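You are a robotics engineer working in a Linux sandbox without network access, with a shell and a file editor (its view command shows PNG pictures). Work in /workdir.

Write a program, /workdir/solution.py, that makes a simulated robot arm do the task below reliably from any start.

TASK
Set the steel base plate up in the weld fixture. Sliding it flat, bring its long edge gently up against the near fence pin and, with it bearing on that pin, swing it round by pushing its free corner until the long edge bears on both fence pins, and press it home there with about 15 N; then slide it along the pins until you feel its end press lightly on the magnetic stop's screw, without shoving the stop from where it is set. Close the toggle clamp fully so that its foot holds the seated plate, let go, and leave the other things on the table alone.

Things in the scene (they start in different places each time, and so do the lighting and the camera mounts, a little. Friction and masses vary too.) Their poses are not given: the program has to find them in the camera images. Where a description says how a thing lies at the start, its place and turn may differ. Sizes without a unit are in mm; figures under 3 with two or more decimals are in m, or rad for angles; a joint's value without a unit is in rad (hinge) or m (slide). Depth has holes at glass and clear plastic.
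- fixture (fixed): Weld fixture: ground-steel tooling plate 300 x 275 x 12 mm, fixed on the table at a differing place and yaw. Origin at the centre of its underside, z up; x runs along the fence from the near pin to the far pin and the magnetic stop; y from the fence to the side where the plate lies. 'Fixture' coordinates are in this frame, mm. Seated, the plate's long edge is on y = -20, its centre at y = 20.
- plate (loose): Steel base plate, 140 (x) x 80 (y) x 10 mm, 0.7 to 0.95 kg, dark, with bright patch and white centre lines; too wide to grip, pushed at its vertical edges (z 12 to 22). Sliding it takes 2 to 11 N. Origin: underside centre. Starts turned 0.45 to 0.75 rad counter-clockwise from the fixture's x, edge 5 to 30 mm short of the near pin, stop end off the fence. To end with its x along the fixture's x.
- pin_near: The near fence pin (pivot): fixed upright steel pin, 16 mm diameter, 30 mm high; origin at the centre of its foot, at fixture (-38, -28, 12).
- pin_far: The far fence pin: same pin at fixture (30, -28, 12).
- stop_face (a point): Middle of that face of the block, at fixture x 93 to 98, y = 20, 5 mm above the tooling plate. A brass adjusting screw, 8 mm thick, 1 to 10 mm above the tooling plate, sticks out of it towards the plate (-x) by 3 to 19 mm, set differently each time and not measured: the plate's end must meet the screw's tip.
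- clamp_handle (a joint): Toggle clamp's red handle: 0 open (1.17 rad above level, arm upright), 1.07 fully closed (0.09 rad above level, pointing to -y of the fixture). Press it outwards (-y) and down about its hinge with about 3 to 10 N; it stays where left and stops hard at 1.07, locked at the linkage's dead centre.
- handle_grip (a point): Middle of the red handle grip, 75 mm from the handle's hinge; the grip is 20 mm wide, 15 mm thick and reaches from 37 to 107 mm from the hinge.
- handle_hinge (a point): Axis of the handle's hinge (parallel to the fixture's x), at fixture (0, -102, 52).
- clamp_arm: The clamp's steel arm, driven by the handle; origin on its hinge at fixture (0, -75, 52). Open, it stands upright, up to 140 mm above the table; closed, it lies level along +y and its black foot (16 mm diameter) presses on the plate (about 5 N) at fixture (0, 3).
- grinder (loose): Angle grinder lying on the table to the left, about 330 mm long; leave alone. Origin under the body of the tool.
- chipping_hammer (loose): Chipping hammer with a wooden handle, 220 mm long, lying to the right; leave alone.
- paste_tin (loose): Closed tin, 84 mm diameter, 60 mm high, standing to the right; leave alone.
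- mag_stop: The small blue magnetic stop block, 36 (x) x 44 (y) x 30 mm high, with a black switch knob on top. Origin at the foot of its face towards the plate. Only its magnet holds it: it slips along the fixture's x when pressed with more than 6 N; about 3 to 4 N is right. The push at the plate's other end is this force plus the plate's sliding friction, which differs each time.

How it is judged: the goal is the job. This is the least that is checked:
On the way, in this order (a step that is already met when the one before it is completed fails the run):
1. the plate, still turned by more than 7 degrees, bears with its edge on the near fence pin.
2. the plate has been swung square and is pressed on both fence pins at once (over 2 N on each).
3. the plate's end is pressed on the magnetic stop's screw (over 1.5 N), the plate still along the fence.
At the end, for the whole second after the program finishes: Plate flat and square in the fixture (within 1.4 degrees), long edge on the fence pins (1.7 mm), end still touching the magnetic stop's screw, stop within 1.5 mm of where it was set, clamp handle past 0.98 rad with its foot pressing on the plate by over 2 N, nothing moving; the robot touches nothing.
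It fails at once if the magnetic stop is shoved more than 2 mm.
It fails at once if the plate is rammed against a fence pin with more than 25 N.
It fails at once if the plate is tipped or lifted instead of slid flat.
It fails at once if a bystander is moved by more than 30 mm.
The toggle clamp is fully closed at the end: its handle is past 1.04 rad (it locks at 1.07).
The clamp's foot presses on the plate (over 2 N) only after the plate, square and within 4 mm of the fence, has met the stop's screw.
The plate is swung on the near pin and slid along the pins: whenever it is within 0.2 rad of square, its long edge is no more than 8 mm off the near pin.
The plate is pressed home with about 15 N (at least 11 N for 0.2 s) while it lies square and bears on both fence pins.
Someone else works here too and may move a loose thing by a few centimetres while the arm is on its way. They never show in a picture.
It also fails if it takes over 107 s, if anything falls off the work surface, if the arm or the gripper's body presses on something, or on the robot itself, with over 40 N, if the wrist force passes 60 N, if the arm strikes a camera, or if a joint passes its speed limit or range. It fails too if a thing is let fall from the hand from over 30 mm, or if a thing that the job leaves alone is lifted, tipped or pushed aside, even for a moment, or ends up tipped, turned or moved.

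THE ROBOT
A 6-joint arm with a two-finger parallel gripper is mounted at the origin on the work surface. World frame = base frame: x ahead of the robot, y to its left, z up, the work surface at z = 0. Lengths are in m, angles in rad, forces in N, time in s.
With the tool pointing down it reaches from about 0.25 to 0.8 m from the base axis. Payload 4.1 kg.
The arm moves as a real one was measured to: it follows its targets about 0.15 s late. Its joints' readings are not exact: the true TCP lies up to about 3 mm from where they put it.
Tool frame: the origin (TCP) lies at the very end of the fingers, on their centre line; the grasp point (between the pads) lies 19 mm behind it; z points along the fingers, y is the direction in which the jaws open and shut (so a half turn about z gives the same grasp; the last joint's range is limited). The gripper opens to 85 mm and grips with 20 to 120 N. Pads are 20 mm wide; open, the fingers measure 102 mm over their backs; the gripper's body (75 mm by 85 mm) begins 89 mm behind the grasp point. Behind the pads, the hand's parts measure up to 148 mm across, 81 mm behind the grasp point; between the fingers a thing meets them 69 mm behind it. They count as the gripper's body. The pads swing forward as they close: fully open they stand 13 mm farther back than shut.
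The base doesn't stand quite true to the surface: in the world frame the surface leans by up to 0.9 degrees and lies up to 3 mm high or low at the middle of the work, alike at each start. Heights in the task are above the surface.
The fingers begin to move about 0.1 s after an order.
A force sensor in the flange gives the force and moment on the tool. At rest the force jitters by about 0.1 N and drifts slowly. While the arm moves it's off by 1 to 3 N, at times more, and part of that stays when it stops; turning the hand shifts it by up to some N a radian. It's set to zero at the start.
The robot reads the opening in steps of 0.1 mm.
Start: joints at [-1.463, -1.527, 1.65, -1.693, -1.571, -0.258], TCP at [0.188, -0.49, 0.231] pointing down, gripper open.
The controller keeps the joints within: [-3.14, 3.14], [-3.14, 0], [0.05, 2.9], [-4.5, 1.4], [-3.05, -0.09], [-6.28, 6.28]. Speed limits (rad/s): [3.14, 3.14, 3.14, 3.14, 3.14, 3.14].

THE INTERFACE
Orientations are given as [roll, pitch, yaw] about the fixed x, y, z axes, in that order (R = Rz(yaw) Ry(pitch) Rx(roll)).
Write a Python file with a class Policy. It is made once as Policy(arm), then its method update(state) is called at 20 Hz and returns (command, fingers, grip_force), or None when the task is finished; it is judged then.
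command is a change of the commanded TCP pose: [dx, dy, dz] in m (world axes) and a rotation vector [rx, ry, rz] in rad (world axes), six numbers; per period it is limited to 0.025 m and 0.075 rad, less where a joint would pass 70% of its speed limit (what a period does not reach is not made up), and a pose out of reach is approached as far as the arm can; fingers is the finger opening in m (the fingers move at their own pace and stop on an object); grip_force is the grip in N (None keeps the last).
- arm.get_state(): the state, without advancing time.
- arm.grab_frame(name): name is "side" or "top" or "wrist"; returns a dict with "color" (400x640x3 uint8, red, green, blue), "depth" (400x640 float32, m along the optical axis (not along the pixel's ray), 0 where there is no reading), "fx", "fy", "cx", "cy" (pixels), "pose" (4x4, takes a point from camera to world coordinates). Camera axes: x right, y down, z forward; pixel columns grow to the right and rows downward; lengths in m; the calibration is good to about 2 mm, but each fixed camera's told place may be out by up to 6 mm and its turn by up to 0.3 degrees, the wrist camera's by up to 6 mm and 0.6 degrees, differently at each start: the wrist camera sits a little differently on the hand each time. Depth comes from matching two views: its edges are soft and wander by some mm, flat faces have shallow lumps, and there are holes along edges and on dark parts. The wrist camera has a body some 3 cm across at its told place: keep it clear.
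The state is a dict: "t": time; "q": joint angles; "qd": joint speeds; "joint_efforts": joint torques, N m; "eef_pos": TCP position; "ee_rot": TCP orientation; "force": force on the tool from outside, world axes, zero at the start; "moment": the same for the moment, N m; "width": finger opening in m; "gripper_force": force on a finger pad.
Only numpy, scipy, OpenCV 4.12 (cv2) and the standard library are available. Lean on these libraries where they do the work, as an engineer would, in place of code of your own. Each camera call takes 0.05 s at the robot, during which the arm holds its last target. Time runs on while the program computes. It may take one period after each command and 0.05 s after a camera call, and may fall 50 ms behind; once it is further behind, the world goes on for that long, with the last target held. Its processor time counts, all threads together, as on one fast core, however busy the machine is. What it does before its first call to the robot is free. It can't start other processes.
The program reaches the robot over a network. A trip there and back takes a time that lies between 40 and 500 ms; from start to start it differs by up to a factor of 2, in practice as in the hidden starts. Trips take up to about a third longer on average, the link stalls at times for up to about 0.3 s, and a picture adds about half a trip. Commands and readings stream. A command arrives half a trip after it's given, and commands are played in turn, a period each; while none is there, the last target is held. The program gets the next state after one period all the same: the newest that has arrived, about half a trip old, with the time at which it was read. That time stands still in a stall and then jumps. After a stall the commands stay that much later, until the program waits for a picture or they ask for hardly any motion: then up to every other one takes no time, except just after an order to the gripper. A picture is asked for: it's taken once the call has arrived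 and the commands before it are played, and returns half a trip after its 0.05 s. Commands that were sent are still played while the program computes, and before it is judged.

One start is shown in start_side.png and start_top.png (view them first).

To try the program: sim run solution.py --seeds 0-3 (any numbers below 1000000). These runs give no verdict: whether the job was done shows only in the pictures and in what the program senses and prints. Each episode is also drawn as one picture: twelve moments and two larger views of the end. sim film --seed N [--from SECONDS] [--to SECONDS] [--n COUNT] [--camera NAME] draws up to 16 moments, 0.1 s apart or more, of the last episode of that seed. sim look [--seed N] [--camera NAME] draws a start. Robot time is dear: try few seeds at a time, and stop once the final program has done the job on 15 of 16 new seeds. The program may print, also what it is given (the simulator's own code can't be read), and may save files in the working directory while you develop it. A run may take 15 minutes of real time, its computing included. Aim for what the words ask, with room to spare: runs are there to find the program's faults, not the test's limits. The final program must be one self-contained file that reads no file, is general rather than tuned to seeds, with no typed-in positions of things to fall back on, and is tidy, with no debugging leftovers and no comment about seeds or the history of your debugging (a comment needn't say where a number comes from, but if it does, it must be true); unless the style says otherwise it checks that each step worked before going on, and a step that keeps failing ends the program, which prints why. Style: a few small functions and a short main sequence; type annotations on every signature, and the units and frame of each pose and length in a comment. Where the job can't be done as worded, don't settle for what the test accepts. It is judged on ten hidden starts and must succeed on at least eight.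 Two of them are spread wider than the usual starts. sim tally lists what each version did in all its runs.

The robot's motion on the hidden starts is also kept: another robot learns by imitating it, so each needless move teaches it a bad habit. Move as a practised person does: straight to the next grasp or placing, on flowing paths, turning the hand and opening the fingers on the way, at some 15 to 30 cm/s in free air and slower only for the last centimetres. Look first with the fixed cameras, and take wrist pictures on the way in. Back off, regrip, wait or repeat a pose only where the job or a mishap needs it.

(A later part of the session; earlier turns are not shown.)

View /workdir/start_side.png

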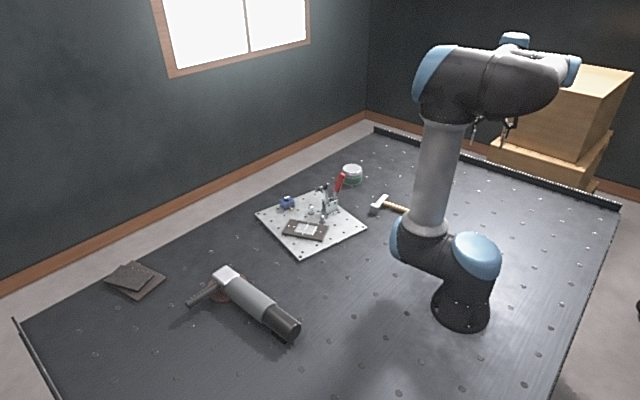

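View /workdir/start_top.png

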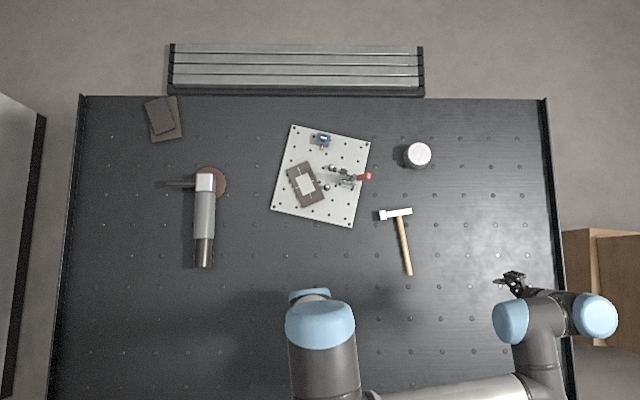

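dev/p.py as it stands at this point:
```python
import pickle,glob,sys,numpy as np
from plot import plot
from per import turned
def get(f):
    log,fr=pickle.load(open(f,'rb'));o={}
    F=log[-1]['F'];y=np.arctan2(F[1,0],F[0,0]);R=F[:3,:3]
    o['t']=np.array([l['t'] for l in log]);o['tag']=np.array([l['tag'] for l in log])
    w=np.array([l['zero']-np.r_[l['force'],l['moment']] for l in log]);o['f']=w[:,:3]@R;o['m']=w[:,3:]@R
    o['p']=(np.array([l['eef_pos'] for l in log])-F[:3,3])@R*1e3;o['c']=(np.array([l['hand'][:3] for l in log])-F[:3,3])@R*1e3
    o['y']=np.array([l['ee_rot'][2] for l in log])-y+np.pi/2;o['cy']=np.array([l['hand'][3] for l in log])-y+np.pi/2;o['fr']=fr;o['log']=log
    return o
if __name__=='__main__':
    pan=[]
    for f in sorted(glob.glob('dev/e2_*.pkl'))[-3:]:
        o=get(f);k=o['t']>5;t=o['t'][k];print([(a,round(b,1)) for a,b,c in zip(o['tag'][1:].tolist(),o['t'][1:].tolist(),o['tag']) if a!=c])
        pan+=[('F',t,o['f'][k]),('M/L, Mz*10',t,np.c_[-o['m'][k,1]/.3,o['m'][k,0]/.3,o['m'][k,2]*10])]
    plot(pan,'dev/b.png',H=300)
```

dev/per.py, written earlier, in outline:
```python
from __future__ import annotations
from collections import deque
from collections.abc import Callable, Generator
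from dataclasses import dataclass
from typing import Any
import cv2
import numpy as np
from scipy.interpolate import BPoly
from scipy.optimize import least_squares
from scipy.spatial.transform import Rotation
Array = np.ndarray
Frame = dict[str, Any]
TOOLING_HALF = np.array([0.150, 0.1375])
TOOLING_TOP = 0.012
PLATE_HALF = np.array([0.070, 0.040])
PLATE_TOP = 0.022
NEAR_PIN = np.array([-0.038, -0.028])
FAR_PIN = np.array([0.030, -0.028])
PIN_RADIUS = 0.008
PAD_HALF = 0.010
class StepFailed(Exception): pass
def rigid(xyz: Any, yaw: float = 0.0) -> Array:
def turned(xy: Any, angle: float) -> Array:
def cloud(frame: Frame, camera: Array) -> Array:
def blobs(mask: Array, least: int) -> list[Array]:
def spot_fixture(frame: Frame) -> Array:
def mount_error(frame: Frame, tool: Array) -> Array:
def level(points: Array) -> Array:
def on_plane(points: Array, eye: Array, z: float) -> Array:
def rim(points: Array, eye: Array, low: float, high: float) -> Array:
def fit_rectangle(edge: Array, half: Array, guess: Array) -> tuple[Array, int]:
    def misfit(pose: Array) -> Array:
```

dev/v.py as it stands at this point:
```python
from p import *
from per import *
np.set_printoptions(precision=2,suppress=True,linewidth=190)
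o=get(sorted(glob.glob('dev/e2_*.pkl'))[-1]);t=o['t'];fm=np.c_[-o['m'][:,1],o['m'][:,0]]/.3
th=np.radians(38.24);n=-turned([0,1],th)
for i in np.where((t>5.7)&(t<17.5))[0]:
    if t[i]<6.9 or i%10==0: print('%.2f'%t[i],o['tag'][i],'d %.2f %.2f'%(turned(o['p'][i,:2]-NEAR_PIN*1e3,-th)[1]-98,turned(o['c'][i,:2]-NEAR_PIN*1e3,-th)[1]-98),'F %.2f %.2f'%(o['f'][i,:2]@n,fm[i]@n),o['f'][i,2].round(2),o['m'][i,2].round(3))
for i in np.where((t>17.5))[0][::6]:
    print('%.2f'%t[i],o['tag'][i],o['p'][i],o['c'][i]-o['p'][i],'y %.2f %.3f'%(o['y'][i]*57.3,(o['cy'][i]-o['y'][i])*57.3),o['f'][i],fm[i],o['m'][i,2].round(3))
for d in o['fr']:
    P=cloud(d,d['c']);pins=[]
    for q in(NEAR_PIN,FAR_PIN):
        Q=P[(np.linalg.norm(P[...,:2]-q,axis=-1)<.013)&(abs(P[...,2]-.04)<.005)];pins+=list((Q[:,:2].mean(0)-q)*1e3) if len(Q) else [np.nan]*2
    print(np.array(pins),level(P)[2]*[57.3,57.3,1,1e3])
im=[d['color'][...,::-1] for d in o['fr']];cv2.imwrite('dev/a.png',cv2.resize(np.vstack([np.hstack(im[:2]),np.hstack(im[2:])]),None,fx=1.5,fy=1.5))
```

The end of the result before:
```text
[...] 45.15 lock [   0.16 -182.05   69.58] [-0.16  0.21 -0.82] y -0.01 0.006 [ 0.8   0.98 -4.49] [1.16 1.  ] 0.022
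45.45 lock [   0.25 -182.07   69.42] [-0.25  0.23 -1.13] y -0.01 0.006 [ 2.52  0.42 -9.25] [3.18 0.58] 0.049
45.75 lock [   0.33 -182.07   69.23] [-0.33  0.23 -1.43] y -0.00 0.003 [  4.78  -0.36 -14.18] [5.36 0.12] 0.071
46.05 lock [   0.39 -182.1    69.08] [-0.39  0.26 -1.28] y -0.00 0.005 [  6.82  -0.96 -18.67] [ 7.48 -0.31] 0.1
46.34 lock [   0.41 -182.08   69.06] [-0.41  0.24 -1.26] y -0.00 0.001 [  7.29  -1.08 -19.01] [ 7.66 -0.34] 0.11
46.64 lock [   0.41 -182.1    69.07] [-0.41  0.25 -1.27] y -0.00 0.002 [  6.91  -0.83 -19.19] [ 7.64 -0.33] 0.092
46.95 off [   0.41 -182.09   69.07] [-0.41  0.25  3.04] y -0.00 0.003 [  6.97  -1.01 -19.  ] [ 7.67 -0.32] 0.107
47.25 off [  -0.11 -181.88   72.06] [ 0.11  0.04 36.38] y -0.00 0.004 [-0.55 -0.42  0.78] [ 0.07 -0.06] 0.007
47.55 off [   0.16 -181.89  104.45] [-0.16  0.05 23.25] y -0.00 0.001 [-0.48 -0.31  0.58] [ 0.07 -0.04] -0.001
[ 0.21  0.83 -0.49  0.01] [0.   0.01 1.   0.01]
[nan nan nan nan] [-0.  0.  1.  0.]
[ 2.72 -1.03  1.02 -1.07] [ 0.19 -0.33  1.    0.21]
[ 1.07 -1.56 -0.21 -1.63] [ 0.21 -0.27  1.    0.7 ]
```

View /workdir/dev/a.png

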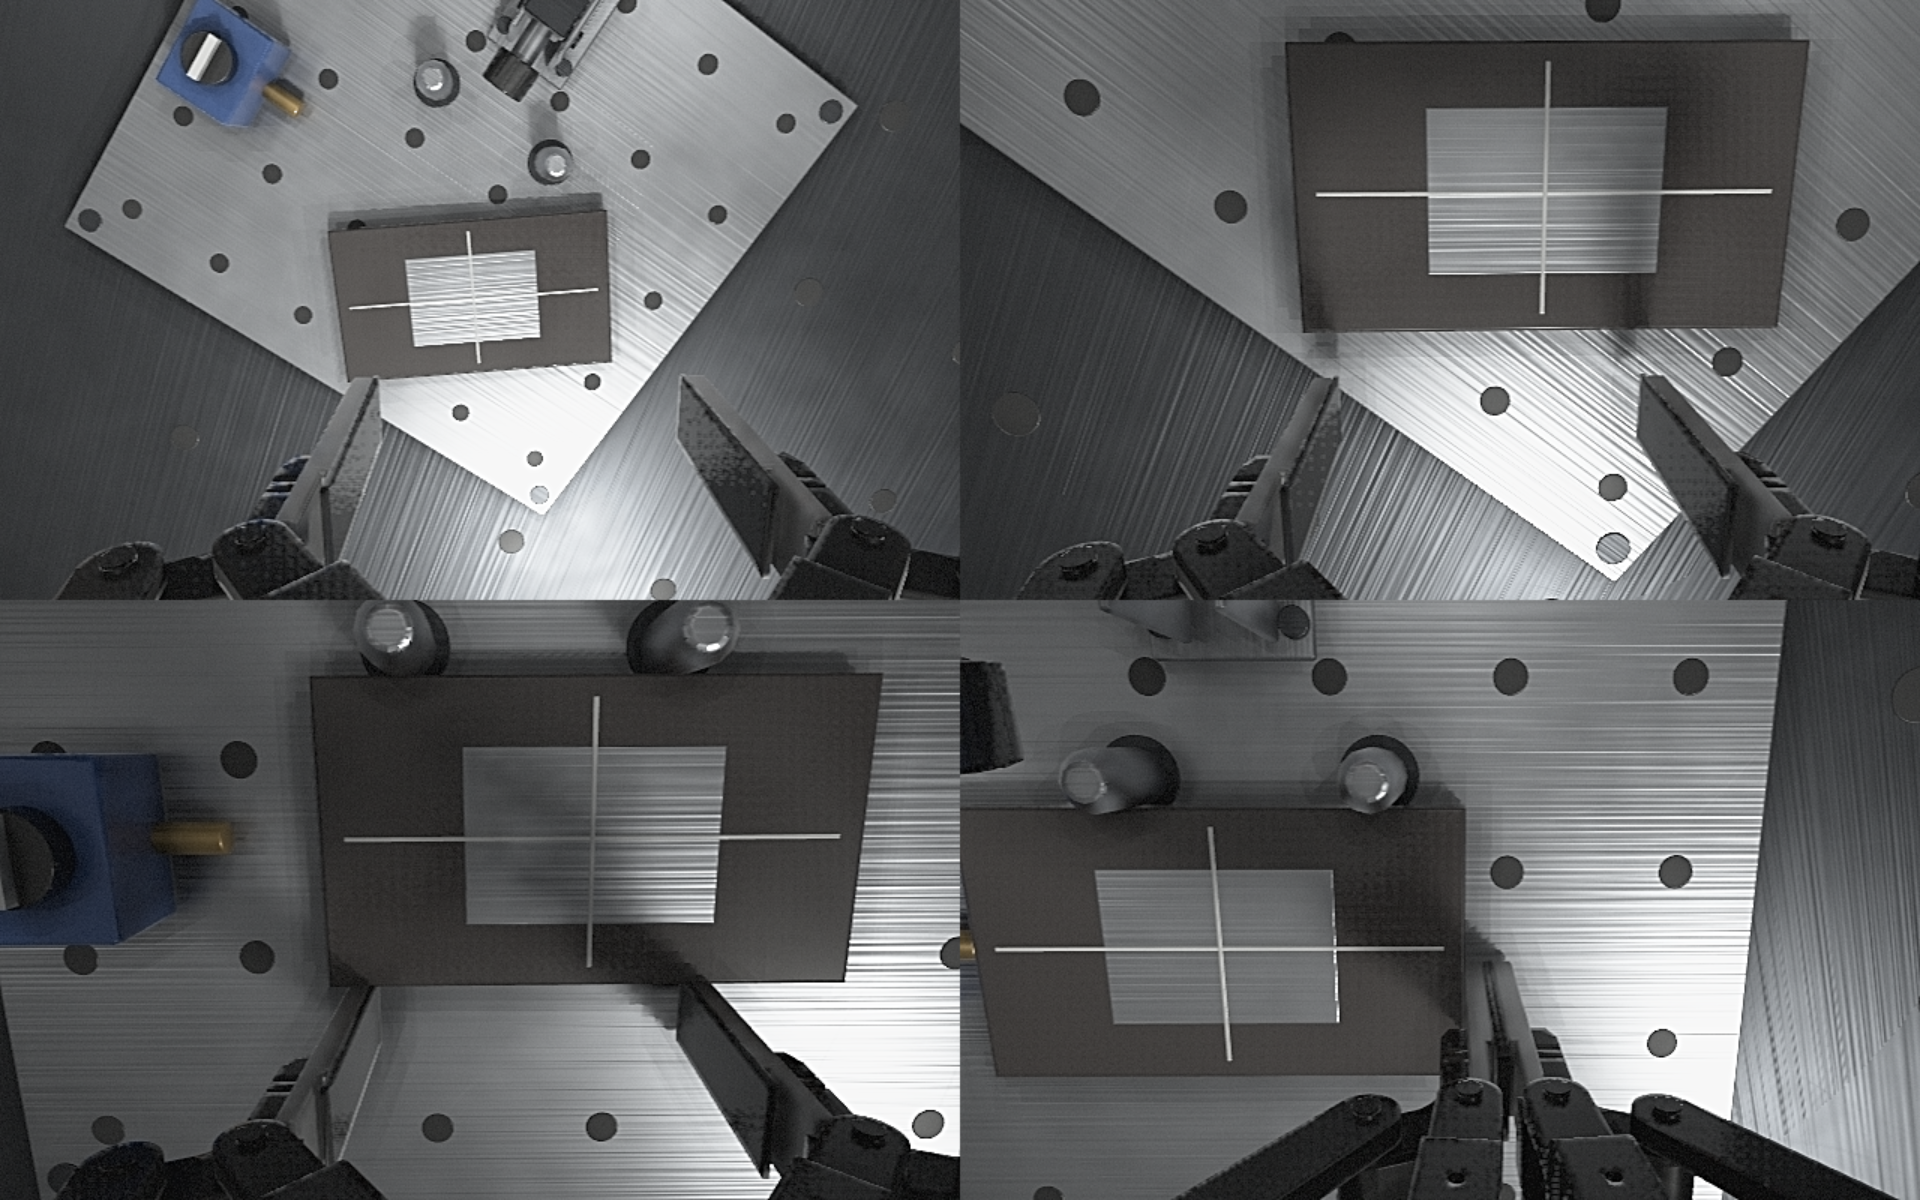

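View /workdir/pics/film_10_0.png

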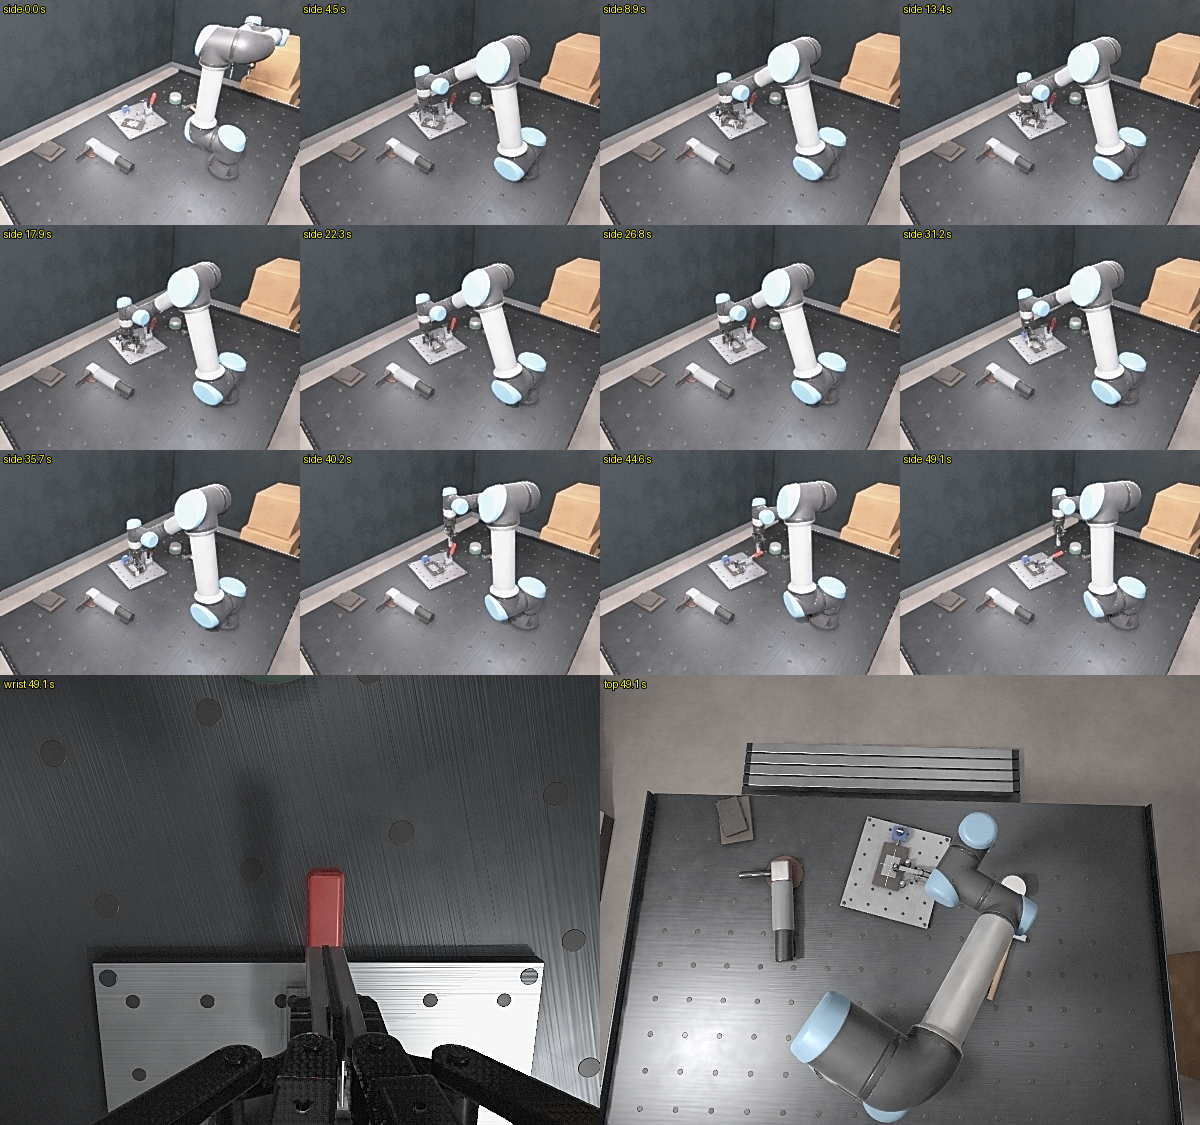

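```bash
cd /workdir; cat > dev/v.py <<'E'
from p import *
from per import *
np.set_printoptions(precision=2,suppress=True,linewidth=190)
o=get(sorted(glob.glob('dev/e2_*.pkl'))[-1]);ims=[]
def tool(d):
    st=d['st'];T=np.eye(4);T[:3,:3]=Rotation.from_euler('xyz',st['ee_rot']).as_matrix();T[:3,3]=st['eef_pos'];return T
M=mount_error(o['fr'][0],tool(o['fr'][0]));print(M[:3,3]*1e3)
for i,d in enumerate(o['fr']):
    T=tool(d);P=cloud(d,M@np.linalg.inv(T)@d['pose']).reshape(-1,3)*1e3
    if i<3: m=mount_error(d,T);print(m[:3,3]*1e3,m[1,0]*57.3)
    if i==0: continue
    im=np.full((600,900),255,'u1')
    if i<3:
        for s in(-1,1):
            Q=P[(abs(s*P[:,1]-47)<2)&(abs(P[:,0]-10)<22)&(P[:,2]>-55)&(P[:,2]<5)];im[((Q[:,2]+55)*10).astype(int),((Q[:,0]+12)*10+225*(s+1)).astype(int)]=0
        im[:,220]=128;im[:,670]=128;im[420]=128
    else:
        Q=P[(abs(P[:,1])<40)&(abs(P[:,0]-10)<3)&(P[:,2]>-50)&(P[:,2]<9)];im[((Q[:,2]+50)*10).astype(int),((Q[:,1]+45)*10).astype(int)]=0;im[:,450]=128;im[500]=128
    ims.append(cv2.cvtColor(cv2.erode(im,np.ones((2,2))),cv2.COLOR_GRAY2BGR))
ims.append(cv2.resize(np.clip(o['fr'][3]['color'][200:300,280:430,::-1]*2.,0,255).astype('u1'),(900,600)))
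cv2.imwrite('dev/a.png',np.vstack([np.hstack(ims[:2]),np.hstack(ims[2:])]))
E
python3 dev/v.py
```

View /workdir/dev/a.png

```text
[ 1.24 -6.74  3.61]
[ 1.24 -6.74  3.61] 0.07007476065277818
[ 3.78 -3.58  4.28] 0.08486559064862423
[ 4.09 -3.27  5.82] 0.03166859206989022
```

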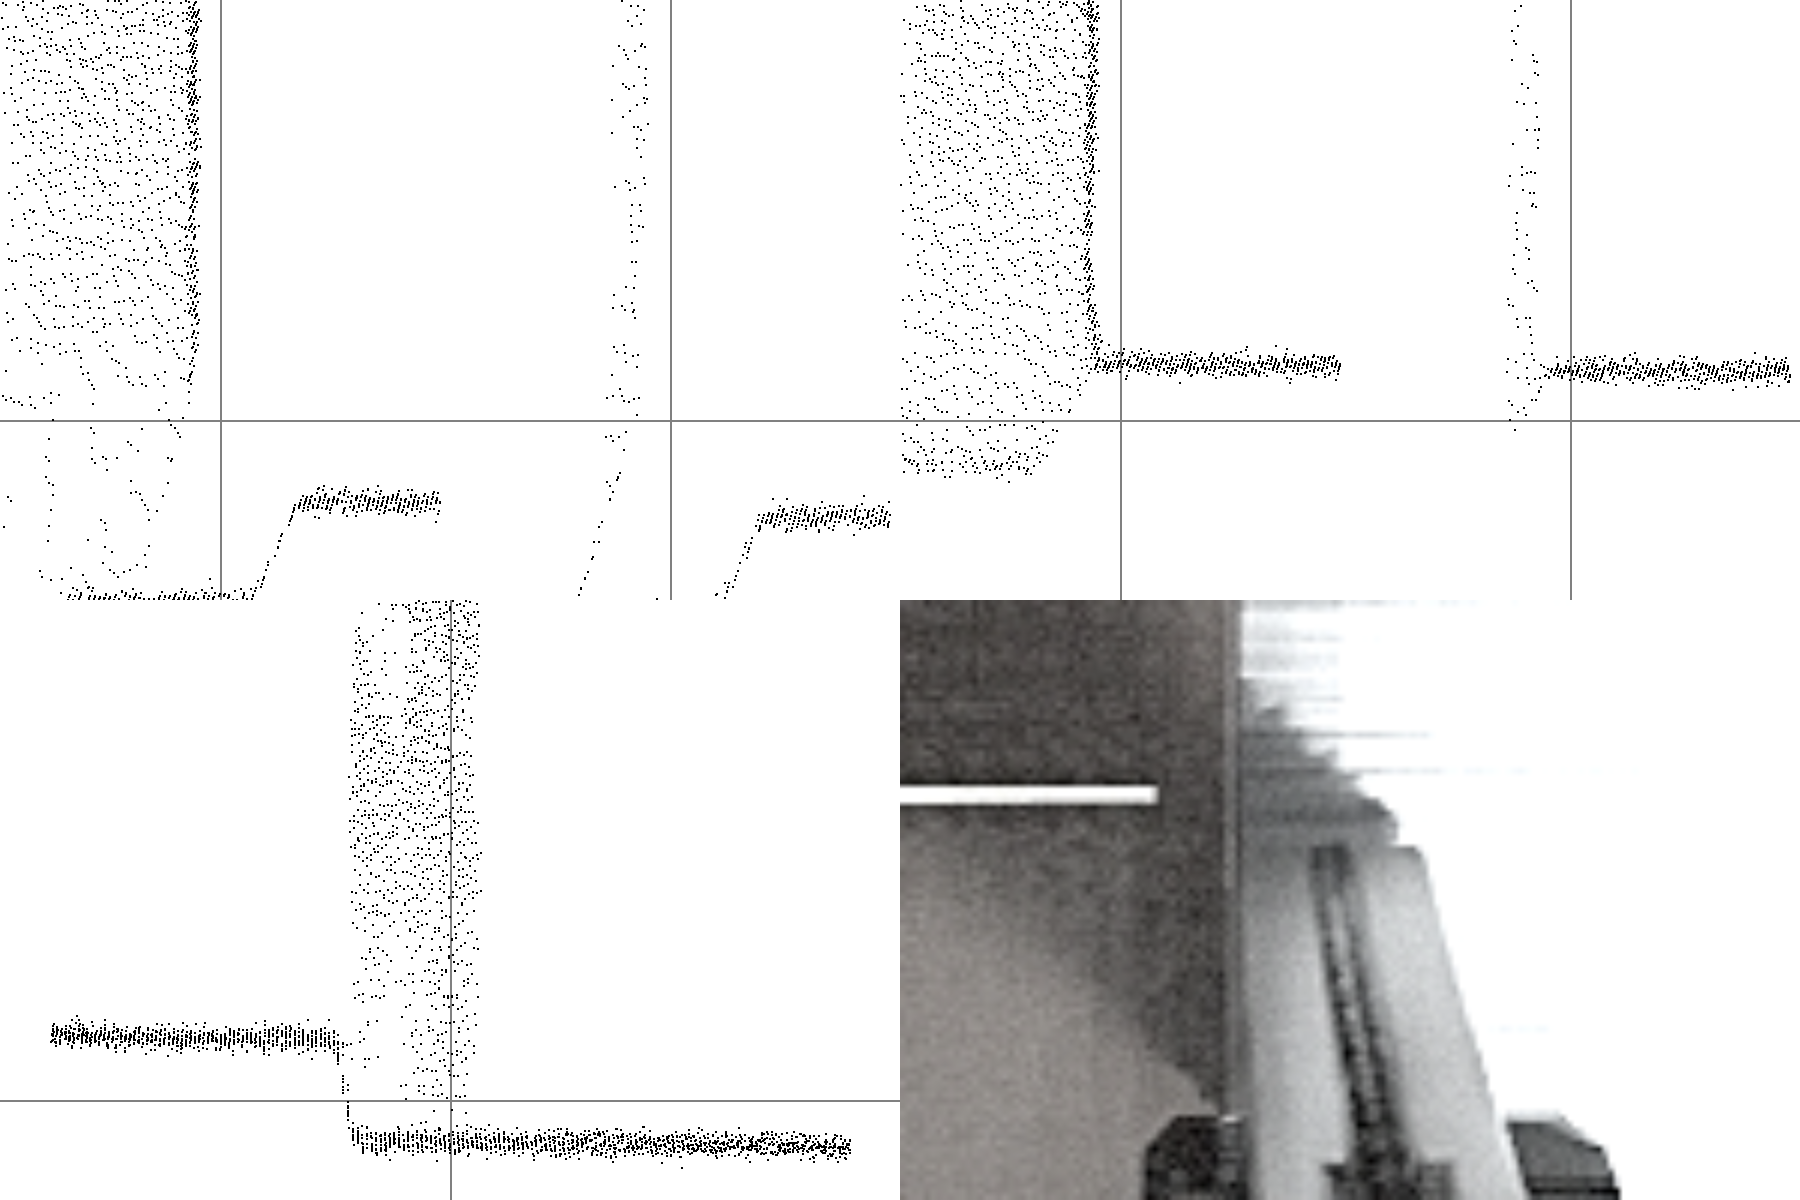

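```bash
cd /workdir; python3 - <<'E'
import sys;sys.path.insert(0,'dev')
from p import *
o=get(sorted(glob.glob('dev/e2_*.pkl'))[-1])
print([(round(l['t'],2),round(l['width']*1e3)) for l in o['log'] if 30.2<l['t']<31.6])
E
cat > solution.py <<'E'
"""Set a steel plate up in a weld fixture and close the toggle clamp on it.

The open fingers push the plate to the near pin, swing it onto the far pin and press it home; the
shut fingers then slide it to the stop's screw and press the clamp's handle down.

Units are m, rad, s, N and N m. The hand always points down. Conventions:
  hand pose   [x, y, z, turn] of the TCP in the fixture frame; at turn 0 the jaws open along the
              fence and the wrist camera is on the clamp's side
  plate pose  [x, y, turn] of the plate's centre in the fixture frame
  hand axes   the fixture's axes rotated about z by the hand's turn
  load        [fx, fy, fz, mz] that the hand exerts, in hand axes, mz about the TCP
  transform   4x4 matrix, translation in m
"""
from __future__ import annotations

from collections import deque
from collections.abc import Callable, Generator
from typing import Any, NamedTuple

import cv2
import numpy as np
from numpy.typing import ArrayLike
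from scipy.interpolate import BSpline
from scipy.optimize import least_squares
from scipy.spatial.transform import Rotation

Array = np.ndarray
Picture = dict[str, Any]
Motion = Generator[Array, None, Any]  # yields one hand pose per period

# The fixture and the plate: m, fixture frame.
TOOLING_HALF, TOOLING_TOP = np.array([0.150, 0.1375]), 0.012
PLATE_HALF, PLATE_TOP = np.array([0.070, 0.040]), 0.022
NEAR_PIN, FAR_PIN = np.array([-0.038, -0.028]), np.array([0.030, -0.028])
PIN_TO_CENTRE = 0.048  # from a pin's axis to the centre line of a plate that bears on it
SEATED_Y = 0.020
STOP_CENTRE = np.array([0.1135, SEATED_Y])
SCREW_UNDERSIDE = 0.0135
HINGE = np.array([-0.102, 0.052])  # the handle's hinge: y, z
GRIP_HALF = 0.0075  # half the grip's thickness
OPEN_GRIP = np.array([0.0, -0.134])  # middle of the open grip as seen from above
HANDLE_OPEN, HANDLE_SHUT = 1.17, 0.09  # rad above level

# The hand: m, tool frame.
OPEN, SHUT = 0.085, 0.0  # finger openings
PAD_HALF = 0.010  # from the TCP to a finger's side
FINGER_BACK = 0.007  # from the TCP to a shut finger's back
OPEN_RISE = 0.013  # open fingers end this far short of the TCP
SEEN_TIP = 0.016  # in the depth image they seem to end this far short of it
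SENSOR_LEVER = 0.286  # from the fingertips to the force sensor
GIVE = np.array([1 / 7500, 1 / 6000, 1 / 13000, 1 / 70])  # m/N and rad/(N m), hand axes

# The plan: m, fixture frame unless noted.
SURVEY = np.array([-0.050, 0.050, 0.150, 0.6])  # hand pose with plate, pins and stop in view
TIP_Z = TOOLING_TOP + 0.0045  # the fingertips' height while pushing
FINGER_Z = 0.035  # above this TCP height the fingers may open or shut
HAND_ON_EDGE = 0.012  # TCP's x in the plate's frame: puts one open finger at the free corner
PIN_ON_EDGE = -0.022  # near pin's x in the plate's frame after the swing
PUSH_Y = SEATED_Y + 0.012  # pushing the end here turns the plate towards the far pin
GRIP_RADIUS = 0.092  # from the hinge to where the fingertips press the handle
FAST, SLOW, SLIDE = 0.28, 0.06, 0.028  # m/s: free air, last centimetres, pushing the plate
PIN_FORCE, HOME_FORCE, STOP_FORCE = 4.0, 15.0, 3.7  # N, on top of the plate's sliding friction
LOCK_FORCE, HOLD_DOWN, JAM_FORCE, GRIP_FORCE = 11.0, 1.2, 25.0, 40.0  # N
PERIOD, ARM_LAG = 0.05, 0.2  # s
TRIES = 3

X, Y, Z, TURN = np.eye(4)


class StepFailed(Exception):
    """A step did not work; the message says why."""


class View(NamedTuple):
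    """A wrist picture placed in the fixture frame."""
    color: Array  # H x W x 3, red, green, blue
    points: Array  # H x W x 3, m; NaN where there is no depth
    eye: Array  # the camera's position, m


def require(condition: Any, otherwise: str) -> None:
    if not condition:
        raise StepFailed(otherwise)


# ---------------------------------------------------------------- geometry

def rigid(xyz: ArrayLike, rpy: ArrayLike = (0.0, 0.0, 0.0)) -> Array:
    """The transform with this translation (m) and roll, pitch, yaw (rad)."""
    transform = np.eye(4)
    transform[:3, :3], transform[:3, 3] = Rotation.from_euler("xyz", rpy).as_matrix(), xyz
    return transform


def turned(xy: ArrayLike, angle: float) -> Array:
    """2D points or vectors rotated counter-clockwise by angle (rad)."""
    c, s = np.cos(angle), np.sin(angle)
    return np.asarray(xy) @ np.array([[c, s], [-s, c]])


def shifted(pose: Array, offset: Array) -> Array:
    """A hand pose moved by [dx, dy, dz, dturn] (m, rad, hand axes)."""
    return pose + np.r_[turned(offset[:2], pose[3]), offset[2:]]


def behind(plate: Array, gap: float, tip_z: float) -> Array:
    """Hand pose with the open fingertips gap (m) off the plate's outer edge, at tip_z (m)."""
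    offset = [HAND_ON_EDGE, PLATE_HALF[1] + PAD_HALF + gap]
    return np.r_[plate[:2] + turned(offset, plate[2]), tip_z - OPEN_RISE, plate[2]]


def on_handle(angle: float) -> Array:
    """Hand pose with the shut fingertips on the grip, the handle at angle (rad above level)."""
    y, z = HINGE + turned([-GRIP_RADIUS, GRIP_HALF], -angle)
    return np.array([0.0, y + PAD_HALF, z, 0.0])


def route(poses: ArrayLike, speeds: ArrayLike) -> Array:
    """Hand poses, one per period, from the first pose to the last, rounding off those between.

    speeds (m/s) is one number or one per pose; the motion eases in and out.
    """
    count = len(poses)
    degree = min(2, count - 1)
    knots = np.pad(np.linspace(0, 1, count - degree + 1), degree, "edge")
    curve = BSpline(knots, np.c_[poses, np.broadcast_to(speeds, count)], degree)
    along = np.linspace(0, 1, 400)
    dense = curve(along)
    legs = np.linalg.norm(np.diff(dense[:, :4], axis=0) * [1, 1, 1, 0.04], axis=1)
    times = np.r_[0, np.cumsum(legs / dense[1:, 4])]
    ticks = np.linspace(0, times[-1], int(times[-1] / PERIOD) + 2)
    ease = np.hanning(11)[1:-1]
    ticks = np.convolve(np.pad(ticks, len(ease) - 2, "edge"), ease / ease.sum(), "valid")
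    return np.vstack([curve(np.interp(ticks[:-1], times, along))[:, :4], poses[-1]])


# ---------------------------------------------------------------- seeing

def cloud(picture: Picture, camera: Array) -> Array:
    """H x W x 3 points (m) in the frame that the transform camera leads to; NaN at holes."""
    z = np.where(picture["depth"] > 0, picture["depth"], np.float32("nan"))
    rows, cols = np.indices(z.shape, np.float32)
    x, y = (cols - picture["cx"]) / picture["fx"], (rows - picture["cy"]) / picture["fy"]
    return cv2.transform(np.dstack([x * z, y * z, z]).astype(np.float32), camera[:3])


def blobs(mask: Array, least: int) -> list[Array]:
    """Masks of the largest few connected regions of at least this many pixels, largest first."""
    _, labels, stats, _ = cv2.connectedComponentsWithStats(mask.astype(np.uint8))
    areas = stats[1:, cv2.CC_STAT_AREA]
    return [labels == i + 1 for i in np.argsort(-areas)[:5] if areas[i] >= least]


def redder(color: Array, channel: int, ratio: float) -> Array:
    """Mask of the pixels whose red exceeds another channel by this ratio."""
    return color[..., 0] > ratio * color[..., channel] + 3


def spot_fixture(picture: Picture) -> Array:
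    """Rough fixture-to-world transform, from the blue stop and the red handle in the top view."""
    points, color = cloud(picture, picture["pose"]), picture["color"]
    z = points[..., 2]
    stops = blobs(redder(color[..., ::-1], 2, 1.25) & (z > 0.015) & (z < 0.07), 15)
    grips = blobs(redder(color, 1, 1.35) & (z > 0.06) & (z < 0.18), 8)
    pairs = [[np.median(points[m], 0)[:2] for m in (s, g)] for s in stops for g in grips]
    span = STOP_CENTRE - OPEN_GRIP
    misfits = [abs(np.linalg.norm(s - g) - np.linalg.norm(span)) for s, g in pairs]
    require(min(misfits, default=1) < 0.03, "the top camera does not show the stop and the handle")
    stop, grip = pairs[np.argmin(misfits)]
    yaw = np.angle(complex(*(stop - grip)) / complex(*span))
    return rigid([*(stop - turned(STOP_CENTRE, yaw)), 0], [0, 0, yaw])


def calibrate_mount(picture: Picture, tool: Array) -> Array:
    """Transform from the true wrist camera to the told one, from where the open fingers appear.

    tool is the tool-to-world transform at the time of the picture.
    """
    mount = np.linalg.inv(tool) @ picture["pose"]
    points = cloud(picture, mount).reshape(-1, 3)  # m, tool frame
    points = points[(abs(points[:, 0]) < 0.025) & (points[:, 2] > -0.055) & (points[:, 2] < 0)]
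    corners = []  # each fingertip's inner corner on the camera's side
    for side in (-1, 1):
        finger = points[abs(side * points[:, 1] - OPEN / 2) < 0.02]
        pad = finger[finger[:, 2] < -0.026]
        require(len(pad) > 300, "the wrist camera does not show both fingers")
        inner = np.median(pad[pad[:, 0] < np.percentile(pad[:, 0], 90) - 0.004, 1])
        flank = finger[abs(side * (finger[:, 1] - inner) - 0.0045) < 0.002]
        front = np.median(flank[flank[:, 2] < -0.026, 0])
        corners.append([front, inner, np.percentile(flank[abs(flank[:, 0] - front) < 8e-4, 2], 99)])
    seen = rigid(np.mean(corners, 0), [0, 0, (corners[0][0] - corners[1][0]) / (OPEN + 0.009)])
    return np.linalg.inv(mount) @ rigid([PAD_HALF, 0, -SEEN_TIP]) @ np.linalg.inv(seen) @ mount


def fit_tooling_top(view: View) -> Array:
    """Correction (transform) to the fixture frame's height and lean."""
    points = view.points[::4, ::4].reshape(-1, 3).astype(float)
    points = points[(abs(points[:, :2]) < TOOLING_HALF - 0.02).all(1)]
    require(len(points) > 500, "the tooling plate is not in the wrist picture")
    basis = np.c_[points[:, :2], np.ones(len(points))]
    plane = np.array([0, 0, np.percentile(points[:, 2], 25)])
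    for band in (0.004, 0.002, 0.001):
        on = abs(basis @ plane - points[:, 2]) < band
        plane = np.linalg.lstsq(basis[on], points[on, 2], rcond=None)[0]
    return rigid([0, 0, plane[2] - TOOLING_TOP], [plane[1], -plane[0], 0])


def at_height(view: View, mask: Array, z: float) -> Array:
    """Where the rays of the masked pixels meet the height z: N x 2, m, fixture frame."""
    rays = view.points[mask] - view.eye
    return view.eye[:2] + rays[:, :2] * (z - view.eye[2]) / rays[:, 2:]


def fit_slab(view: View, half: Array, low: float, high: float, guess: Array) -> Array:
    """[x, y, turn] (m, rad, fixture frame) of a rectangular slab between two heights (m)."""
    z = view.points[..., 2]
    clear = cv2.dilate((z > high + 0.004).astype(np.uint8), np.ones((13, 13))) == 0
    above = clear & (z >= (low + high) / 2)
    below = clear & (z > low - 0.004) & ~above
    cross = cv2.getStructuringElement(cv2.MORPH_CROSS, (3, 3))
    by_above, by_below = (cv2.dilate(m.astype(np.uint8), cross) > 0 for m in (above, below))
    rim = at_height(view, (above & by_below) | (below & by_above), high)[::3]

    def misfit(pose: Array) -> Array:
        outside = (abs(turned(rim - pose[:2], -pose[2])) - half).max(1)
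        return np.r_[outside, (pose - guess) * [0.1, 0.1, 0.01]]

    pose = guess
    for scale in (0.006, 0.001):
        pose = least_squares(misfit, pose, loss="cauchy", f_scale=scale, x_scale=[1, 1, 10]).x
    require(np.sum(abs(misfit(pose)) < 0.0012) > 120, "an outline does not match the wrist picture")
    return pose


def fit_tooling_rim(view: View) -> Array:
    """Correction (transform) to the fixture frame's place and yaw."""
    x, y, yaw = fit_slab(view, TOOLING_HALF, 0.0, TOOLING_TOP, np.zeros(3))
    return rigid([x, y, 0], [0, 0, yaw])


def find_plate(view: View) -> Array:
    """The plate pose."""
    level = abs(view.points[..., 2] - PLATE_TOP) < 0.002
    tops = blobs(cv2.medianBlur(level.astype(np.uint8), 5), 3000)
    require(tops, "the plate is not in the wrist picture")
    box = cv2.boxPoints(cv2.minAreaRect(view.points[tops[0] & level][::7, :2].copy())).astype(float)
    length = max(box[1] - box[0], box[2] - box[1], key=np.linalg.norm)
    guess = np.r_[box.mean(0), np.angle(complex(*length) ** 2) / 2]
    return fit_slab(view, PLATE_HALF, TOOLING_TOP, PLATE_TOP, guess)


def find_seated_plate(view: View) -> Array:
    """The plate pose, checked to be square and on the fence."""
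    plate = find_plate(view)
    require(abs(plate[2]) < 0.015 and abs(plate[1] - SEATED_Y) < 0.003, "the plate is off the fence")
    return plate


def find_screw_tip(view: View) -> float:
    """x of the brass screw's tip (m, fixture frame), seen from the plate's side."""
    x, y, z = np.moveaxis(view.points, -1, 0)
    ahead = (x > 0.068) & (x < 0.105) & (abs(y - SEATED_Y) < 0.008) & (z < PLATE_TOP + 0.003)
    brass = blobs(ahead & redder(view.color, 2, 1.5), 15)
    require(brass, "the stop's screw is not in the wrist picture")
    return float(np.percentile(at_height(view, brass[0], SCREW_UNDERSIDE)[:, 0], 2))


def find_handle(view: View) -> float:
    """The handle's angle above level (rad)."""
    grip = view.points[redder(view.color, 1, 1.35) & (abs(view.points[..., 0]) < 0.006)]
    arms = grip[:, 1:] - HINGE  # y, z from the hinge, m
    arms = arms[abs(np.linalg.norm(arms, axis=1) - GRIP_RADIUS) < 0.01]
    require(len(arms) > 20, "the clamp's handle is not in the wrist picture")
    return float(np.median(np.arctan2(arms[:, 1], -arms[:, 0])) - GRIP_HALF / GRIP_RADIUS)


# ---------------------------------------------------------------- the arm

class Hand:
    """Moves, feels and looks in the fixture frame."""

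    def __init__(self, arm: Any) -> None:
        self.arm = arm
        self.state = arm.get_state()
        self.fresh = True  # False while the link stalls
        self.target = np.r_[self.state["eef_pos"], self.state["ee_rot"][2]]  # m, rad, world frame
        self.fixture = np.eye(4)  # fixture to world
        self.mount = np.eye(4)  # true wrist camera to told one
        self.bias = np.zeros(6)  # the force sensor's reading in free air, world axes
        self.opening = self.next_opening = OPEN
        self.unfelt: deque[Array] = deque()  # corrections sent that the readings don't show yet

    def get_bearings(self) -> None:
        """At rest: find the fixture roughly, calibrate the wrist camera and time the link."""
        top, wrist = self.arm.grab_frame("top"), self.arm.grab_frame("wrist")
        trip = ((self.arm.get_state()["t"] - self.state["t"]) / 2 - PERIOD) / 1.5
        self.unfelt = deque(maxlen=round((max(trip, 2 * PERIOD) + ARM_LAG) / PERIOD) + 1)
        self.fixture = spot_fixture(top)
        self.mount = calibrate_mount(wrist, rigid(self.state["eef_pos"], self.state["ee_rot"]))

    def yaw_at_no_turn(self) -> float:
        """The tool's yaw (rad, world frame) at turn 0."""
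        return float(np.arctan2(self.fixture[1, 0], self.fixture[0, 0]) - np.pi / 2)

    def pose(self) -> Array:
        """The commanded hand pose."""
        xyz = (self.target[:3] - self.fixture[:3, 3]) @ self.fixture[:3, :3]
        return np.r_[xyz, self.target[3] - self.yaw_at_no_turn()]

    def command(self, pose: Array) -> tuple[Array, float, float]:
        """The robot's command for going to this hand pose."""
        target = np.r_[self.fixture[:3] @ np.r_[pose[:3], 1], pose[3] + self.yaw_at_no_turn()]
        change, self.target = target - self.target, target
        if pose[2] > FINGER_Z:
            self.opening = self.next_opening
        return np.r_[change[:3], 0, 0, change[3]], self.opening, GRIP_FORCE

    def tare(self) -> None:
        self.bias = np.r_[self.state["force"], self.state["moment"]]

    def load(self) -> Array:
        """The load; its level part is taken from the moments, which are steadier than the forces."""
        _, _, fz, mx, my, mz = self.bias - np.r_[self.state["force"], self.state["moment"]]
        level = turned([-my, mx], -self.state["ee_rot"][2] - np.pi / 2) / SENSOR_LEVER
        return np.r_[level, fz, mz]

    def look(self, *fits: Callable[[View], Array]) -> View:
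        """Take a wrist picture, and refine the fixture frame with each of the fits."""
        picture = self.arm.grab_frame("wrist")
        self.state = self.arm.get_state()
        self.unfelt.clear()

        def view() -> View:
            camera = np.linalg.inv(self.fixture) @ picture["pose"] @ self.mount
            return View(picture["color"], cloud(picture, camera), camera[:3, 3])

        for fit in fits:
            self.fixture = self.fixture @ fit(view())
        return view()

    def comply(self, want: Array) -> Array:
        """This period's correction (m, rad, hand axes) towards the non-zero parts of a load.

        Corrections still on their way are counted in, so the link's delay causes no overshoot.
        """
        if not self.fresh:
            return np.zeros(4)
        step = 0.5 * (GIVE * (want - self.load()) - sum(self.unfelt)) * (want != 0)
        self.unfelt.append(step)
        return step

    def move(self, vias: list[Array], speeds: ArrayLike) -> Motion:
        """Move past hand poses to the last one; speeds (m/s) are for here and for each of them."""
        yield from route([self.pose(), *vias], speeds)

    def push(self, vias: list[Array], want: Array) -> Motion:
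        """Push past hand poses while keeping up a load; returns the loads felt on the way."""
        poses = route([self.pose(), *vias], SLIDE)
        offset, loads = np.zeros(4), []
        for pose in [*poses, *[poses[-1]] * (self.unfelt.maxlen - 2)]:
            loads.append(self.load())
            require(np.linalg.norm(loads[-1][:3]) < JAM_FORCE, "the plate is jammed")
            offset += self.comply(want)
            yield shifted(pose, offset)
        return np.array(loads)

    def press(self, want: Array, slack: ArrayLike, reach: float, what: str) -> Motion:
        """Creep on until the load is within slack of want; fail if that takes over reach (m)."""
        start, deadline = self.pose(), self.state["t"] + 10
        while np.any((want != 0) & (abs(want - self.load()) > slack)):
            near = np.linalg.norm((self.pose() - start)[:3]) < reach
            require(near and self.state["t"] < deadline, f"{what} was not felt")
            yield shifted(self.pose(), self.comply(want))

    def way_off(self) -> list[Array]:
        """Two hand poses that take the push off the plate, level, so as not to lift it."""
        push = self.load() * (X + Y)
        away = -push / max(np.linalg.norm(push), 1.0)
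        return [shifted(self.pose(), gap * away - GIVE * push) for gap in (0.001, 0.006)]


# ---------------------------------------------------------------- the steps

def approach_plate(hand: Hand) -> Motion:
    """Bring the open fingers down behind the plate's outer edge; returns the plate pose."""
    hand.next_opening = OPEN
    yield from hand.move([SURVEY + [-0.02, -0.06, 0.04, 0], SURVEY], FAST)
    plate = find_plate(hand.look(fit_tooling_top, fit_tooling_rim))
    for _ in range(TRIES):
        hover = behind(plate, 0.008, PLATE_TOP + 0.008)
        yield from hand.move([(hover + hand.pose() * Z + hover * (1 - Z)) / 2, hover], [FAST, FAST, 0.1])
        aimed, plate = plate, find_plate(hand.look(fit_tooling_top, fit_tooling_rim))
        if np.linalg.norm((plate - aimed) * [1, 1, 0.07]) < 0.005:
            hand.tare()
            yield from hand.move([behind(plate, 0.008, TIP_Z), behind(plate, 0.003, TIP_Z)], SLOW)
            return plate
    raise StepFailed("the plate does not lie still")


def slide_against(hand: Hand, way: Array, distance: float, force: float, what: str) -> Motion:
    """Slide the plate along way (hand axes) until it bears with force (N) on what lies ahead.

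    The hand has about distance (m) to go and creeps the last of it. Returns the friction (N).
    """
    loads = yield from hand.push([shifted(hand.pose(), way * (distance - 0.0012))], -HOLD_DOWN * Z)
    pushes = loads[-20:] @ way
    friction = float(np.median(pushes[pushes > 1])) if np.any(pushes > 1) else 0.0
    want = way * (friction + force) - HOLD_DOWN * Z
    yield from hand.press(want, [0.4, 0.7, 0.8, 0], 0.004 + abs(want * GIVE) @ abs(way), what)
    return friction


def swing_home(hand: Hand, plate: Array) -> Motion:
    """Bring the plate to the near pin, swing it round onto the far pin and press it home."""
    pin = turned(NEAR_PIN - plate[:2], -plate[2])  # m, plate's frame
    require(abs(pin[0]) < PLATE_HALF[0] - 0.005, "the plate's edge would miss the near pin")
    gap = -pin[1] - PIN_TO_CENTRE
    friction = yield from slide_against(hand, -Y, 0.003 + gap, PIN_FORCE, "the near pin")

    start = hand.pose()
    arm = turned(start[:2] - NEAR_PIN, -start[3])  # from the pin to the TCP, m, hand axes
    slip = np.clip(pin[0] - PIN_ON_EDGE, *PIN_TO_CENTRE * abs(start[3]) * np.array([-1, 1]))
    arc = [np.r_[NEAR_PIN + turned(arm + [slip * done, 0], turn), start[2], turn]
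           for done, turn in np.linspace([0, start[3]], [1, 0.005], 13)[1:]]
    yield from hand.push(arc, -(friction + PIN_FORCE) * Y - HOLD_DOWN * Z)

    force = HOME_FORCE + friction
    lever = (NEAR_PIN[0] + FAR_PIN[0]) / 2 - hand.pose()[0]  # to midway between the pins, m
    want = np.array([1e-3, -force, -HOLD_DOWN, -force * lever])
    yield from hand.press(want, [1.5, 1.0, 1.5, 0.08], 0.008, "the fence")


def slide_to_stop(hand: Hand) -> Motion:
    """Go round to the plate's end and slide it along the pins up to the stop's screw."""
    view = hand.look()
    plate = find_seated_plate(view)
    gap = find_screw_tip(view) - plate[0] - PLATE_HALF[0]
    landing = np.array([plate[0] - PLATE_HALF[0] - FINGER_BACK - 0.008, PUSH_Y, TIP_Z, 0.0])
    hand.next_opening = SHUT
    off = hand.way_off()
    yield from hand.move([*off, off[1] + 0.055 * Z, landing + 0.045 * Z, landing],
                         [0.04, 0.04, 0.1, 0.2, 0.15, SLOW])
    gap += find_seated_plate(hand.look())[0] - PLATE_HALF[0] - FINGER_BACK - landing[0]
    require(hand.state["width"] < 0.002, "the fingers did not shut")
    hand.tare()
    yield from slide_against(hand, X, gap, STOP_FORCE, "the stop's screw")
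    find_seated_plate(hand.look())


def set_plate(hand: Hand) -> Motion:
    plate = yield from approach_plate(hand)
    yield from swing_home(hand, plate)
    yield from slide_to_stop(hand)


def close_clamp(hand: Hand) -> Motion:
    """Go over the clamp's arm, press the handle round to its hard stop and let go."""
    off = hand.way_off()
    start = on_handle(HANDLE_OPEN + 0.06)
    vias, speeds = [*off, off[1] * (1 - Z) + 0.17 * Z, start + [0, 0.01, 0.04, 0]], [0.04, 0.04, 0.1, FAST, 0.2]
    angle = HANDLE_OPEN + 0.06
    for attempt in range(TRIES):
        arc = [on_handle(a) for a in np.linspace(angle, HANDLE_SHUT + 0.045, 10)]
        yield from hand.move(vias + arc, speeds + [SLOW] * len(arc))
        for _ in range(hand.unfelt.maxlen - 2):
            yield hand.pose()
        yield from hand.press(-(LOCK_FORCE + 5 * attempt) * Z, 1.0, 0.012, "the handle's hard stop")
        yield from hand.move([hand.pose() + 0.04 * Z], 0.15)
        angle = find_handle(hand.look(fit_tooling_top))
        if angle < HANDLE_SHUT + 0.02:
            return
        vias, speeds, angle = [], [SLOW], angle + 0.06
    raise StepFailed("the clamp's handle does not stay shut")


def job(hand: Hand) -> Motion:
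    hand.get_bearings()
    for tries_left in reversed(range(TRIES)):
        try:
            yield from set_plate(hand)
            break
        except StepFailed as failure:
            off = hand.way_off()
            yield from hand.move([*off, off[1] * (1 - Z) + SURVEY * Z], [0.04, 0.04, 0.1, FAST])
            require(tries_left, f"{failure}, on the last of {TRIES} tries")
            print(f"Trying again: {failure}.")
    yield from close_clamp(hand)


class Policy:
    def __init__(self, arm: Any) -> None:
        self.hand = Hand(arm)
        self.motion = job(self.hand)

    def update(self, state: dict[str, Any]) -> tuple[Array, float, float] | None:
        self.hand.fresh = state["t"] > self.hand.state["t"]
        self.hand.state = state
        try:
            return self.hand.command(next(self.motion))
        except StopIteration:
            print("Done: the plate is seated and clamped.")
        except StepFailed as failure:
            print(f"Stopped: {failure}.")
        return None
E
cat > dev/wrap.py <<'E'

# ---- dev instrumentation
import pickle,time,sys
np.set_printoptions(precision=2,suppress=True,linewidth=200)
_L=[];_FR=[];_tag=['start'];_id=int(time.time()*1000)%10**9
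def _wrap(n,show):
    f=globals()[n]
    def g(*a,**k):
        r=f(*a,**k);show(r,*a);return r
    globals()[n]=g
_wrap('find_plate',lambda r,v:print(' plate',r*[1e3,1e3,57.3],'pin',turned(NEAR_PIN-r[:2],-r[2])*1e3))
_wrap('find_screw_tip',lambda r,v:print(' tip %.2f'%(r*1e3)))
_wrap('find_handle',lambda r,v:print(' handle %.3f'%r))
_wrap('fit_tooling_rim',lambda r,v:print(' fix',r[:2,3]*1e3,'%.2f'%(r[1,0]*57.3),end=''))
_press=Hand.press
def press(s,want,slack,reach,what):
    p=s.pose();t=s.state['t'];_tag[0]=what
    yield from _press(s,want,slack,reach,what)
    _tag[0]='after '+what
    print(' %s: t %.1f +%.1fs'%(what,t,s.state['t']-t),'want',want,'load',s.load(),'crept',(s.pose()-p)*[1e3,1e3,1e3,57.3],'at',s.pose()*[1e3,1e3,1e3,57.3])
Hand.press=press
_P=Policy
class Policy(_P):
    def __init__(s,arm):
        class A:
            get_state=staticmethod(arm.get_state)
            @staticmethod
            def grab_frame(n):
                f=arm.grab_frame(n);_FR.append(dict(f,F=s.hand.fixture,mount=s.hand.mount,tag=_tag[0]));return f
        _P.__init__(s,A)
    def update(s,st):
        r=_P.update(s,st);h=s.hand
        _L.append(dict(st,hand=h.target.copy(),tag=_tag[0],F=h.fixture,zero=h.bias,load=h.load(),pose=h.pose()))
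        if r is None:
            print(' id',_id,'lag',h.unfelt.maxlen,'mount',h.mount[:3,3]*1e3,'fixture',h.fixture[:3,3]*1e3,h.yaw_at_no_turn()*57.3+90);pickle.dump((_L,_FR),open('/workdir/dev/r_%d.pkl'%_id,'wb'))
        return r
E
cat > dev/run.sh <<'E'
cd /workdir; cat solution.py dev/wrap.py > dev/inst.py; sim run dev/inst.py --seeds $1
E
cat > dev/q.py <<'E'
from p import *
n=int(sys.argv[1]);pan=[]
for f in sorted(glob.glob('dev/r_*.pkl'))[-n:]:
    o=get(f);L=np.array([l['load'] for l in o['log']]);k=o['t']>4
    pan.append((f+' fx fy fz mz*10',o['t'][k],(L*[1,1,1,10])[k]))
    if n<=3: pan.append(('speed cm/s, z/10, width/10',o['t'][1:],np.c_[np.linalg.norm(np.diff(o['p'],axis=0),axis=1)/np.maximum(np.diff(o['t']),.05)/10,o['p'][1:,2]/10,[l['width']*100 for l in o['log'][1:]]]))
plot(pan,'dev/b.png',H=min(300,1900//len(pan)))
E
```

```text
[(30.34, 85), (30.39, 85), (30.44, 85), (30.49, 85), (30.53, 85), (30.59, 85), (30.64, 83), (30.68, 77), (30.74, 68), (30.79, 61), (30.84, 53), (30.89, 45), (30.93, 39), (30.99, 30), (31.04, 23), (31.09, 15), (31.14, 8), (31.18, 2), (31.24, 0), (31.28, 0), (31.34, 0), (31.39, 0), (31.44, 0), (31.49, 0), (31.54, 0), (31.59, 0)]
```

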